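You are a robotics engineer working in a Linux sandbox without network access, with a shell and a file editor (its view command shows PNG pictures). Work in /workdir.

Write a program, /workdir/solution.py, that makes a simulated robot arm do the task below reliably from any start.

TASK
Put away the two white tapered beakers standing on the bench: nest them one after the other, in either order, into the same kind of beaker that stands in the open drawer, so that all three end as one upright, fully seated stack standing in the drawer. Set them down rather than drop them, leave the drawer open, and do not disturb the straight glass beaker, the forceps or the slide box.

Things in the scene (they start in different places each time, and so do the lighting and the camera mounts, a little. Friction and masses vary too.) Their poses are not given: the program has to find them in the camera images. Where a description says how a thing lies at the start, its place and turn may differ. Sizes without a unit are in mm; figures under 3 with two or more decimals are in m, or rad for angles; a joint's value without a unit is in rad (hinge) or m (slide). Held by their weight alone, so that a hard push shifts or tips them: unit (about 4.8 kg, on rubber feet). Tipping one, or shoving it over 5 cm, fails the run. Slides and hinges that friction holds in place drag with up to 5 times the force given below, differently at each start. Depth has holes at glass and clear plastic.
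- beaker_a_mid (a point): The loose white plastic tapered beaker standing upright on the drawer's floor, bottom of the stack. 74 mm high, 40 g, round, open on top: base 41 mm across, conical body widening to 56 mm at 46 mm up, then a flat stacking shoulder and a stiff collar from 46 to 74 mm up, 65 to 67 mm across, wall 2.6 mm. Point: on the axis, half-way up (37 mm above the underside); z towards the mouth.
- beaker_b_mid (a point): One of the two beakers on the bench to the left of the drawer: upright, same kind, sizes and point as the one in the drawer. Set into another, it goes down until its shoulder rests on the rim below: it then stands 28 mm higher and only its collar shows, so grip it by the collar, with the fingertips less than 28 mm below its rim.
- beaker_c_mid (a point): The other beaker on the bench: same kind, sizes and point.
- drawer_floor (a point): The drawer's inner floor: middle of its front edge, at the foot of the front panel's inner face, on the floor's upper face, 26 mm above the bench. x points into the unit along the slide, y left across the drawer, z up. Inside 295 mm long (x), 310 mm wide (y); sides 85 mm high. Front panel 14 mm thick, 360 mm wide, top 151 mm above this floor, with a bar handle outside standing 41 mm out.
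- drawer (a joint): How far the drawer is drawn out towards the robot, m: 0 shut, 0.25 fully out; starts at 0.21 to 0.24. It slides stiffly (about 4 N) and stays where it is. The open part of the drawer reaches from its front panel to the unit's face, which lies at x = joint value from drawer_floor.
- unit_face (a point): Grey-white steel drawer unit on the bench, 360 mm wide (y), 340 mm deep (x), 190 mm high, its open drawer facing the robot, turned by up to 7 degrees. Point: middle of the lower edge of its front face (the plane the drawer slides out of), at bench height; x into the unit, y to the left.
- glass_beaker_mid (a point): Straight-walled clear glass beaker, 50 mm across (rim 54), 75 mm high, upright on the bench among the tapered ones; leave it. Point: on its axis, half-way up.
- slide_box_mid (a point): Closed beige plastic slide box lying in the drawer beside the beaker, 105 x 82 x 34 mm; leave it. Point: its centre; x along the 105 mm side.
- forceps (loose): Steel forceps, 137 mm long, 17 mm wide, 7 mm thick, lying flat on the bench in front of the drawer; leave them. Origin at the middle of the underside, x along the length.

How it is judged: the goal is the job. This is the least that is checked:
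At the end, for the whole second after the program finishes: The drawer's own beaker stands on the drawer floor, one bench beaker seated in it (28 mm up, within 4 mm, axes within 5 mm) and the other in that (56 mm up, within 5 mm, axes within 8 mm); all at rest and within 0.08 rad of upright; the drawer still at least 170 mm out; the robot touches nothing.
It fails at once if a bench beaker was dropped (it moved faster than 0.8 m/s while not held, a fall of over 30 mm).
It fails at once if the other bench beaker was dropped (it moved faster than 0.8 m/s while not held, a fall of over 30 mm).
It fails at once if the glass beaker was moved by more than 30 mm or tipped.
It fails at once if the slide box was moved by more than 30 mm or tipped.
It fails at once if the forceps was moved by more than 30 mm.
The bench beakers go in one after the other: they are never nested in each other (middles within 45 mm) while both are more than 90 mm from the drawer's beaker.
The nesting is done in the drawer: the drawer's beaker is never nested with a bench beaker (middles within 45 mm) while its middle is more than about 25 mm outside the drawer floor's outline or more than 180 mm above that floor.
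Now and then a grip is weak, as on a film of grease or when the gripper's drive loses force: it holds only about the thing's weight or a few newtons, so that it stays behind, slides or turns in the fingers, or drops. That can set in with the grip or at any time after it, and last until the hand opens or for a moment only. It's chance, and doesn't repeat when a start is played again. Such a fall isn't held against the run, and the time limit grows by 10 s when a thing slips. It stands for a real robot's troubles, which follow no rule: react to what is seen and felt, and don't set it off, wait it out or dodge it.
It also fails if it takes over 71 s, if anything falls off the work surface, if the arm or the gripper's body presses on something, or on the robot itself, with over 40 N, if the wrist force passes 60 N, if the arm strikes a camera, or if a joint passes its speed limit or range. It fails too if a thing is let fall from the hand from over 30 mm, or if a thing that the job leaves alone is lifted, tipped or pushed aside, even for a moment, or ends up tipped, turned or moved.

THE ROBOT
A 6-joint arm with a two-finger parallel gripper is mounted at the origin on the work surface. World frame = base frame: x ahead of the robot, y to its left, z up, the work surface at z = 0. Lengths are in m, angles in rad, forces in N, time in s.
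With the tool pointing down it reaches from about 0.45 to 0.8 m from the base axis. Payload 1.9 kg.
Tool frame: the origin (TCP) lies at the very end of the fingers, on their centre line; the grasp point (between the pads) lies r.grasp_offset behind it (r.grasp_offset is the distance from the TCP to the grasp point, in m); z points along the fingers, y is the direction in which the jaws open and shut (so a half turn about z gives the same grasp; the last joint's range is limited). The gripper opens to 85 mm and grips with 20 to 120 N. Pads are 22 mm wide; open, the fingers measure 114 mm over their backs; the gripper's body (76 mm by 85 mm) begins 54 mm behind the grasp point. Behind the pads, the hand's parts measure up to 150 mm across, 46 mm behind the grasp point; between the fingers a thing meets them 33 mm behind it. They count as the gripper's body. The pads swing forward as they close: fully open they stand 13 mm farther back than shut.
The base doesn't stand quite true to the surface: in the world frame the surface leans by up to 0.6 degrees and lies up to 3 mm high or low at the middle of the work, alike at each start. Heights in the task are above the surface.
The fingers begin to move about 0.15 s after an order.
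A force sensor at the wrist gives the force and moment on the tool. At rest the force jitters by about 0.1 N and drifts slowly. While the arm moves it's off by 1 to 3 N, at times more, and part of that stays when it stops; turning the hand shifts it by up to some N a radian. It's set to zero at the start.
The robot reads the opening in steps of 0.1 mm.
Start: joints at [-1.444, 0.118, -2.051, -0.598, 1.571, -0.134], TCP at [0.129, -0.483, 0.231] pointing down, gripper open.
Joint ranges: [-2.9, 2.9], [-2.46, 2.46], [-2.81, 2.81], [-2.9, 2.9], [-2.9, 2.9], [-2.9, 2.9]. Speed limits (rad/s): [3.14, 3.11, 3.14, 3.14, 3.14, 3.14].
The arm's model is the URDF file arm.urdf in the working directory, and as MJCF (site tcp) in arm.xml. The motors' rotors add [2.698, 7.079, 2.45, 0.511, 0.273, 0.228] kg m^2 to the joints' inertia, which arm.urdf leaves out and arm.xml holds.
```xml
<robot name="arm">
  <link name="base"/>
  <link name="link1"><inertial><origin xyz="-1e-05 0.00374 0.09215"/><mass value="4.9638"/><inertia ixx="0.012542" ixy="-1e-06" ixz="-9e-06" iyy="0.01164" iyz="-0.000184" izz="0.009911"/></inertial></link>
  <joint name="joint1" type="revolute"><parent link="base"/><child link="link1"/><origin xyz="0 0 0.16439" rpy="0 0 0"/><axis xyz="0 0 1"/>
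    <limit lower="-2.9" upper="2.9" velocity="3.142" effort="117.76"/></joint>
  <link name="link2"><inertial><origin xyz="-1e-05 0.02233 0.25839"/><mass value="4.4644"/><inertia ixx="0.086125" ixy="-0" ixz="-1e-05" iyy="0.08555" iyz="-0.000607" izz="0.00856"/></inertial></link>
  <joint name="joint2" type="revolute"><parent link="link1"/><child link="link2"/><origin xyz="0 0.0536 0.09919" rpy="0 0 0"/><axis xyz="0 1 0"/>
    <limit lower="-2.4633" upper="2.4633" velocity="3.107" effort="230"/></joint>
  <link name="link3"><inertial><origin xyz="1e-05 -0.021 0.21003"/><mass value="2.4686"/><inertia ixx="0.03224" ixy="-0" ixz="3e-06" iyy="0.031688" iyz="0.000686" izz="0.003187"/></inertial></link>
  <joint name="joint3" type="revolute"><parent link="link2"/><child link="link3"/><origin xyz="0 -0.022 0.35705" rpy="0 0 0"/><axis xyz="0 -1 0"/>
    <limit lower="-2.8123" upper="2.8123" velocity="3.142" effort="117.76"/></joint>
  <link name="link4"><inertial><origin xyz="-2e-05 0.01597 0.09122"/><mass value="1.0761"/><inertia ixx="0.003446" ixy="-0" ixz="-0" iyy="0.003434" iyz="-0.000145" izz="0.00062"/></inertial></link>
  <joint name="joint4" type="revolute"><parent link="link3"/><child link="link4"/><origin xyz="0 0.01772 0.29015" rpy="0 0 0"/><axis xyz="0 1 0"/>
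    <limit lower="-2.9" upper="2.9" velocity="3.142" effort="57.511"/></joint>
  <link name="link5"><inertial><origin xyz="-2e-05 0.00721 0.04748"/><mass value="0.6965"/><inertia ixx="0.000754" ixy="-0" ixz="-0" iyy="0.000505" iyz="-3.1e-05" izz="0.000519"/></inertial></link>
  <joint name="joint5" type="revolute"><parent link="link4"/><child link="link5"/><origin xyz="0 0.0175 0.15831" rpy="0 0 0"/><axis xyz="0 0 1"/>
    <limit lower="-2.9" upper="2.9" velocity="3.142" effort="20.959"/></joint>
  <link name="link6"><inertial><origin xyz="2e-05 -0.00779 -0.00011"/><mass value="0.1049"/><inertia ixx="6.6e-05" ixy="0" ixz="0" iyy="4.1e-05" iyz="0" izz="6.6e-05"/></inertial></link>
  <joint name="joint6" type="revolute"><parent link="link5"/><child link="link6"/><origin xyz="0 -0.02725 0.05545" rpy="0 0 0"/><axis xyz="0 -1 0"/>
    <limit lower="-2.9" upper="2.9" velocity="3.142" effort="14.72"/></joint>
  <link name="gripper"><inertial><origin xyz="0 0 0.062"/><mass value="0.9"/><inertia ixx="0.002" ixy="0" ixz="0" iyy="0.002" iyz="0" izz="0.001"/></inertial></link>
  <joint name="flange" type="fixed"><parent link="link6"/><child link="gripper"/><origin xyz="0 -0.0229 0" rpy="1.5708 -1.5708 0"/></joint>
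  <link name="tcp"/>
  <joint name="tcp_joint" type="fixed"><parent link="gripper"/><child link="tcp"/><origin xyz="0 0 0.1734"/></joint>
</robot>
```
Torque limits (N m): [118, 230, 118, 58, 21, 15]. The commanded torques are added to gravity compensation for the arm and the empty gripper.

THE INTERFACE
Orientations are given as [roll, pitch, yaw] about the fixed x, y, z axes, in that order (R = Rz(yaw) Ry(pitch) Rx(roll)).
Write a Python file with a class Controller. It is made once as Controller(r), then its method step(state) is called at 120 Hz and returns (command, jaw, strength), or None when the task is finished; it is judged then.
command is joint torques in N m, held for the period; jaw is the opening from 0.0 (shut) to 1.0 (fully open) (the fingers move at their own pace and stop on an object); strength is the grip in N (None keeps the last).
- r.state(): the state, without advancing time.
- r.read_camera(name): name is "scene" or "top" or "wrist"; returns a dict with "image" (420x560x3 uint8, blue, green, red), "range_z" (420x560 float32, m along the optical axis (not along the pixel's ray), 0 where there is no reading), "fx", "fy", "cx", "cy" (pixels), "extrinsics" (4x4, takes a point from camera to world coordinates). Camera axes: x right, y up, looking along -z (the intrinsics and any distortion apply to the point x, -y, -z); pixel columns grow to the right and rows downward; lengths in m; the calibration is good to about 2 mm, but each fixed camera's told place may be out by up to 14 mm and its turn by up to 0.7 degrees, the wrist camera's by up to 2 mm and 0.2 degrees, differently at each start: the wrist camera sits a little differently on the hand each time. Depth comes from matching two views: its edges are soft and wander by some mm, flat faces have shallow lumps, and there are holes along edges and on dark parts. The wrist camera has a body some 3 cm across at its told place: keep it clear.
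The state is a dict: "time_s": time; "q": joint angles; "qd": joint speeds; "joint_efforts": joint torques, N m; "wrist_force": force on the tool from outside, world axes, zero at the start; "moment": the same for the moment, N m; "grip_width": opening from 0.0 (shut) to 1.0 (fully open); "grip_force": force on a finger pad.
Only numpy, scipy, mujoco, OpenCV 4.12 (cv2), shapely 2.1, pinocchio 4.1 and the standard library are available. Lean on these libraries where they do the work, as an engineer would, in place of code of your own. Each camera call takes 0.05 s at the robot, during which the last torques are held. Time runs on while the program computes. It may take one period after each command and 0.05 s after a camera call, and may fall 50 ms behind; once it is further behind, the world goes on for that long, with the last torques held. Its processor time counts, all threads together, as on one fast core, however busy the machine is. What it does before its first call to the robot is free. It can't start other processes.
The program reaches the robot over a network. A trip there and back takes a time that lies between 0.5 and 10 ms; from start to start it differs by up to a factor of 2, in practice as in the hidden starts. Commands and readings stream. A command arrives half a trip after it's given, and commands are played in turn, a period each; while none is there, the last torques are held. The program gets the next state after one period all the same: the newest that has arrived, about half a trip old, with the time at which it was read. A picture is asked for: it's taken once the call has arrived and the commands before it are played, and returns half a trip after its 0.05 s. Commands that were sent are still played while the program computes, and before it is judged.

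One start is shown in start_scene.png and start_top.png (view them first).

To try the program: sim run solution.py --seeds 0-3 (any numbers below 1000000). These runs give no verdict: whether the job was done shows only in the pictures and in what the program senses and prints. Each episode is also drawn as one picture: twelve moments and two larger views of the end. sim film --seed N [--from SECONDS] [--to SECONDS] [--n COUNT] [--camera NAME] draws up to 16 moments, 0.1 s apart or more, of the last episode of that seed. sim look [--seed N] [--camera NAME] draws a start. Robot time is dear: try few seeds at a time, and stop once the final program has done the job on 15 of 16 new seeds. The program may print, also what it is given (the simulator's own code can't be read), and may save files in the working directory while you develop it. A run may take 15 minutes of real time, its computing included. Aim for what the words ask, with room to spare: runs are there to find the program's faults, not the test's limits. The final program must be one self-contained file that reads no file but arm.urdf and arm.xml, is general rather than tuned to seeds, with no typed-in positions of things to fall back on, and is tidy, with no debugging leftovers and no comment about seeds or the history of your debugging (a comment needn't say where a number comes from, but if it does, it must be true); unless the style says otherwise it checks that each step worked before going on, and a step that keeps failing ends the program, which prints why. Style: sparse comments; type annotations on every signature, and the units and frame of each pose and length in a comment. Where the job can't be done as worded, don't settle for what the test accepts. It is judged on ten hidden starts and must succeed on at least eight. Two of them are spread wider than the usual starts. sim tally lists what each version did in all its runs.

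View /workdir/start_scene.png

View /workdir/start_top.png

```bash
cd /workdir; ls -la; cat arm.xml; sim --help; nproc; python -V
```

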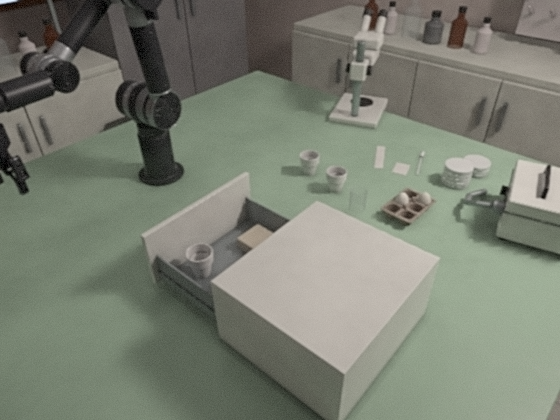

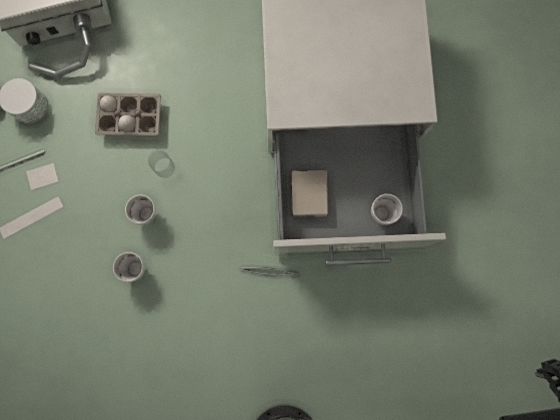

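```text
total 632
drwxr-xr-x  3 agent agent   4096 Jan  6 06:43 .
drwxr-xr-x 23 root  root    4096 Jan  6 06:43 ..
-rw-r--r--  1 agent agent   3038 Jan  1  1970 arm.urdf
-rw-r--r--  1 agent agent   2075 Jan  1  1970 arm.xml
drwxr-xr-x  2 agent agent   4096 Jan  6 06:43 pics
-rw-r--r--  1 agent agent 333663 Jan  1  1970 start_scene.png
-rw-r--r--  1 agent agent 287978 Jan  1  1970 start_top.png
<mujoco model="arm">
  <compiler angle="radian" eulerseq="XYZ"/>
  <worldbody>
    <body name="link1" pos="0 0 0.16439" euler="0 0 0">
      <joint name="joint1" axis="0 0 1" range="-2.9 2.9" armature="2.7"/>
      <inertial pos="-1e-05 0.00374 0.09215" mass="4.9638" fullinertia="0.012542 0.01164 0.009911 -1e-06 -9e-06 -0.000184"/>
      <body name="link2" pos="0 0.0536 0.09919" euler="0 0 0">
        <joint name="joint2" axis="0 1 0" range="-2.4633 2.4633" armature="7.08"/>
        <inertial pos="-1e-05 0.02233 0.25839" mass="4.4644" fullinertia="0.086125 0.08555 0.00856 -0 -1e-05 -0.000607"/>
        <body name="link3" pos="0 -0.022 0.35705" euler="0 0 0">
          <joint name="joint3" axis="0 -1 0" range="-2.8123 2.8123" armature="2.45"/>
          <inertial pos="1e-05 -0.021 0.21003" mass="2.4686" fullinertia="0.03224 0.031688 0.003187 -0 3e-06 0.000686"/>
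          <body name="link4" pos="0 0.01772 0.29015" euler="0 0 0">
            <joint name="joint4" axis="0 1 0" range="-2.9 2.9" armature="0.511"/>
            <inertial pos="-2e-05 0.01597 0.09122" mass="1.0761" fullinertia="0.003446 0.003434 0.00062 -0 -0 -0.000145"/>
            <body name="link5" pos="0 0.0175 0.15831" euler="0 0 0">
              <joint name="joint5" axis="0 0 1" range="-2.9 2.9" armature="0.273"/>
              <inertial pos="-2e-05 0.00721 0.04748" mass="0.6965" fullinertia="0.000754 0.000505 0.000519 -0 -0 -3.1e-05"/>
              <body name="link6" pos="0 -0.02725 0.05545" euler="0 0 0">
                <joint name="joint6" axis="0 -1 0" range="-2.9 2.9" armature="0.228"/>
                <inertial pos="2e-05 -0.00779 -0.00011" mass="0.1049" fullinertia="6.6e-05 4.1e-05 6.6e-05 0 0 0"/>
                <body name="gripper" pos="0 -0.0229 0" euler="1.5708 -1.5708 0">
                  <inertial pos="0 0 0.062" mass="0.9" diaginertia="0.002 0.002 0.001"/>
                  <site name="tcp" pos="0 0 0.1734"/>
                </body>
              </body>
            </body>
          </body>
        </body>
      </body>
    </body>
  </worldbody>
</mujoco>usage: sim [-h] {run,look,film,tally} ...

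positional arguments:
  {run,look,film,tally}

options:
  -h, --help            show this help message and exit
4
Python 3.13.15
```

```bash
cd /workdir; for c in run look film tally; do sim $c --help; done; ls pics; for s in 1 2 3 4 5 6; do sim look --seed $s --camera top; done; python -c "import mujoco, cv2, pinocchio; print(mujoco.__version__)"; python -c "import matplotlib"
```

```text
usage: sim run [-h] [--seeds SEEDS] [--film] program

positional arguments:
  program

options:
  -h, --help     show this help message and exit
  --seeds SEEDS
  --film
usage: sim look [-h] [--seed SEED] [--camera CAMERA]

options:
  -h, --help       show this help message and exit
  --seed SEED
  --camera CAMERA
usage: sim film [-h] [--seed SEED] [--from START] [--to STOP] [--n N]
                [--camera CAMERA]

options:
  -h, --help       show this help message and exit
  --seed SEED
  --from START
  --to STOP
  --n N
  --camera CAMERA
usage: sim tally [-h] [program]

positional arguments:
  program

options:
  -h, --help  show this help message and exit
picture: /workdir/pics/look_1.png
picture: /workdir/pics/look_2.png
picture: /workdir/pics/look_3.png
picture: /workdir/pics/look_4.png
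picture: /workdir/pics/look_5.png
picture: /workdir/pics/look_6.png
3.10.0
Traceback (most recent call last):
  File "<string>", line 1, in <module>
    import matplotlib
ModuleNotFoundError: No module named 'matplotlib'
```

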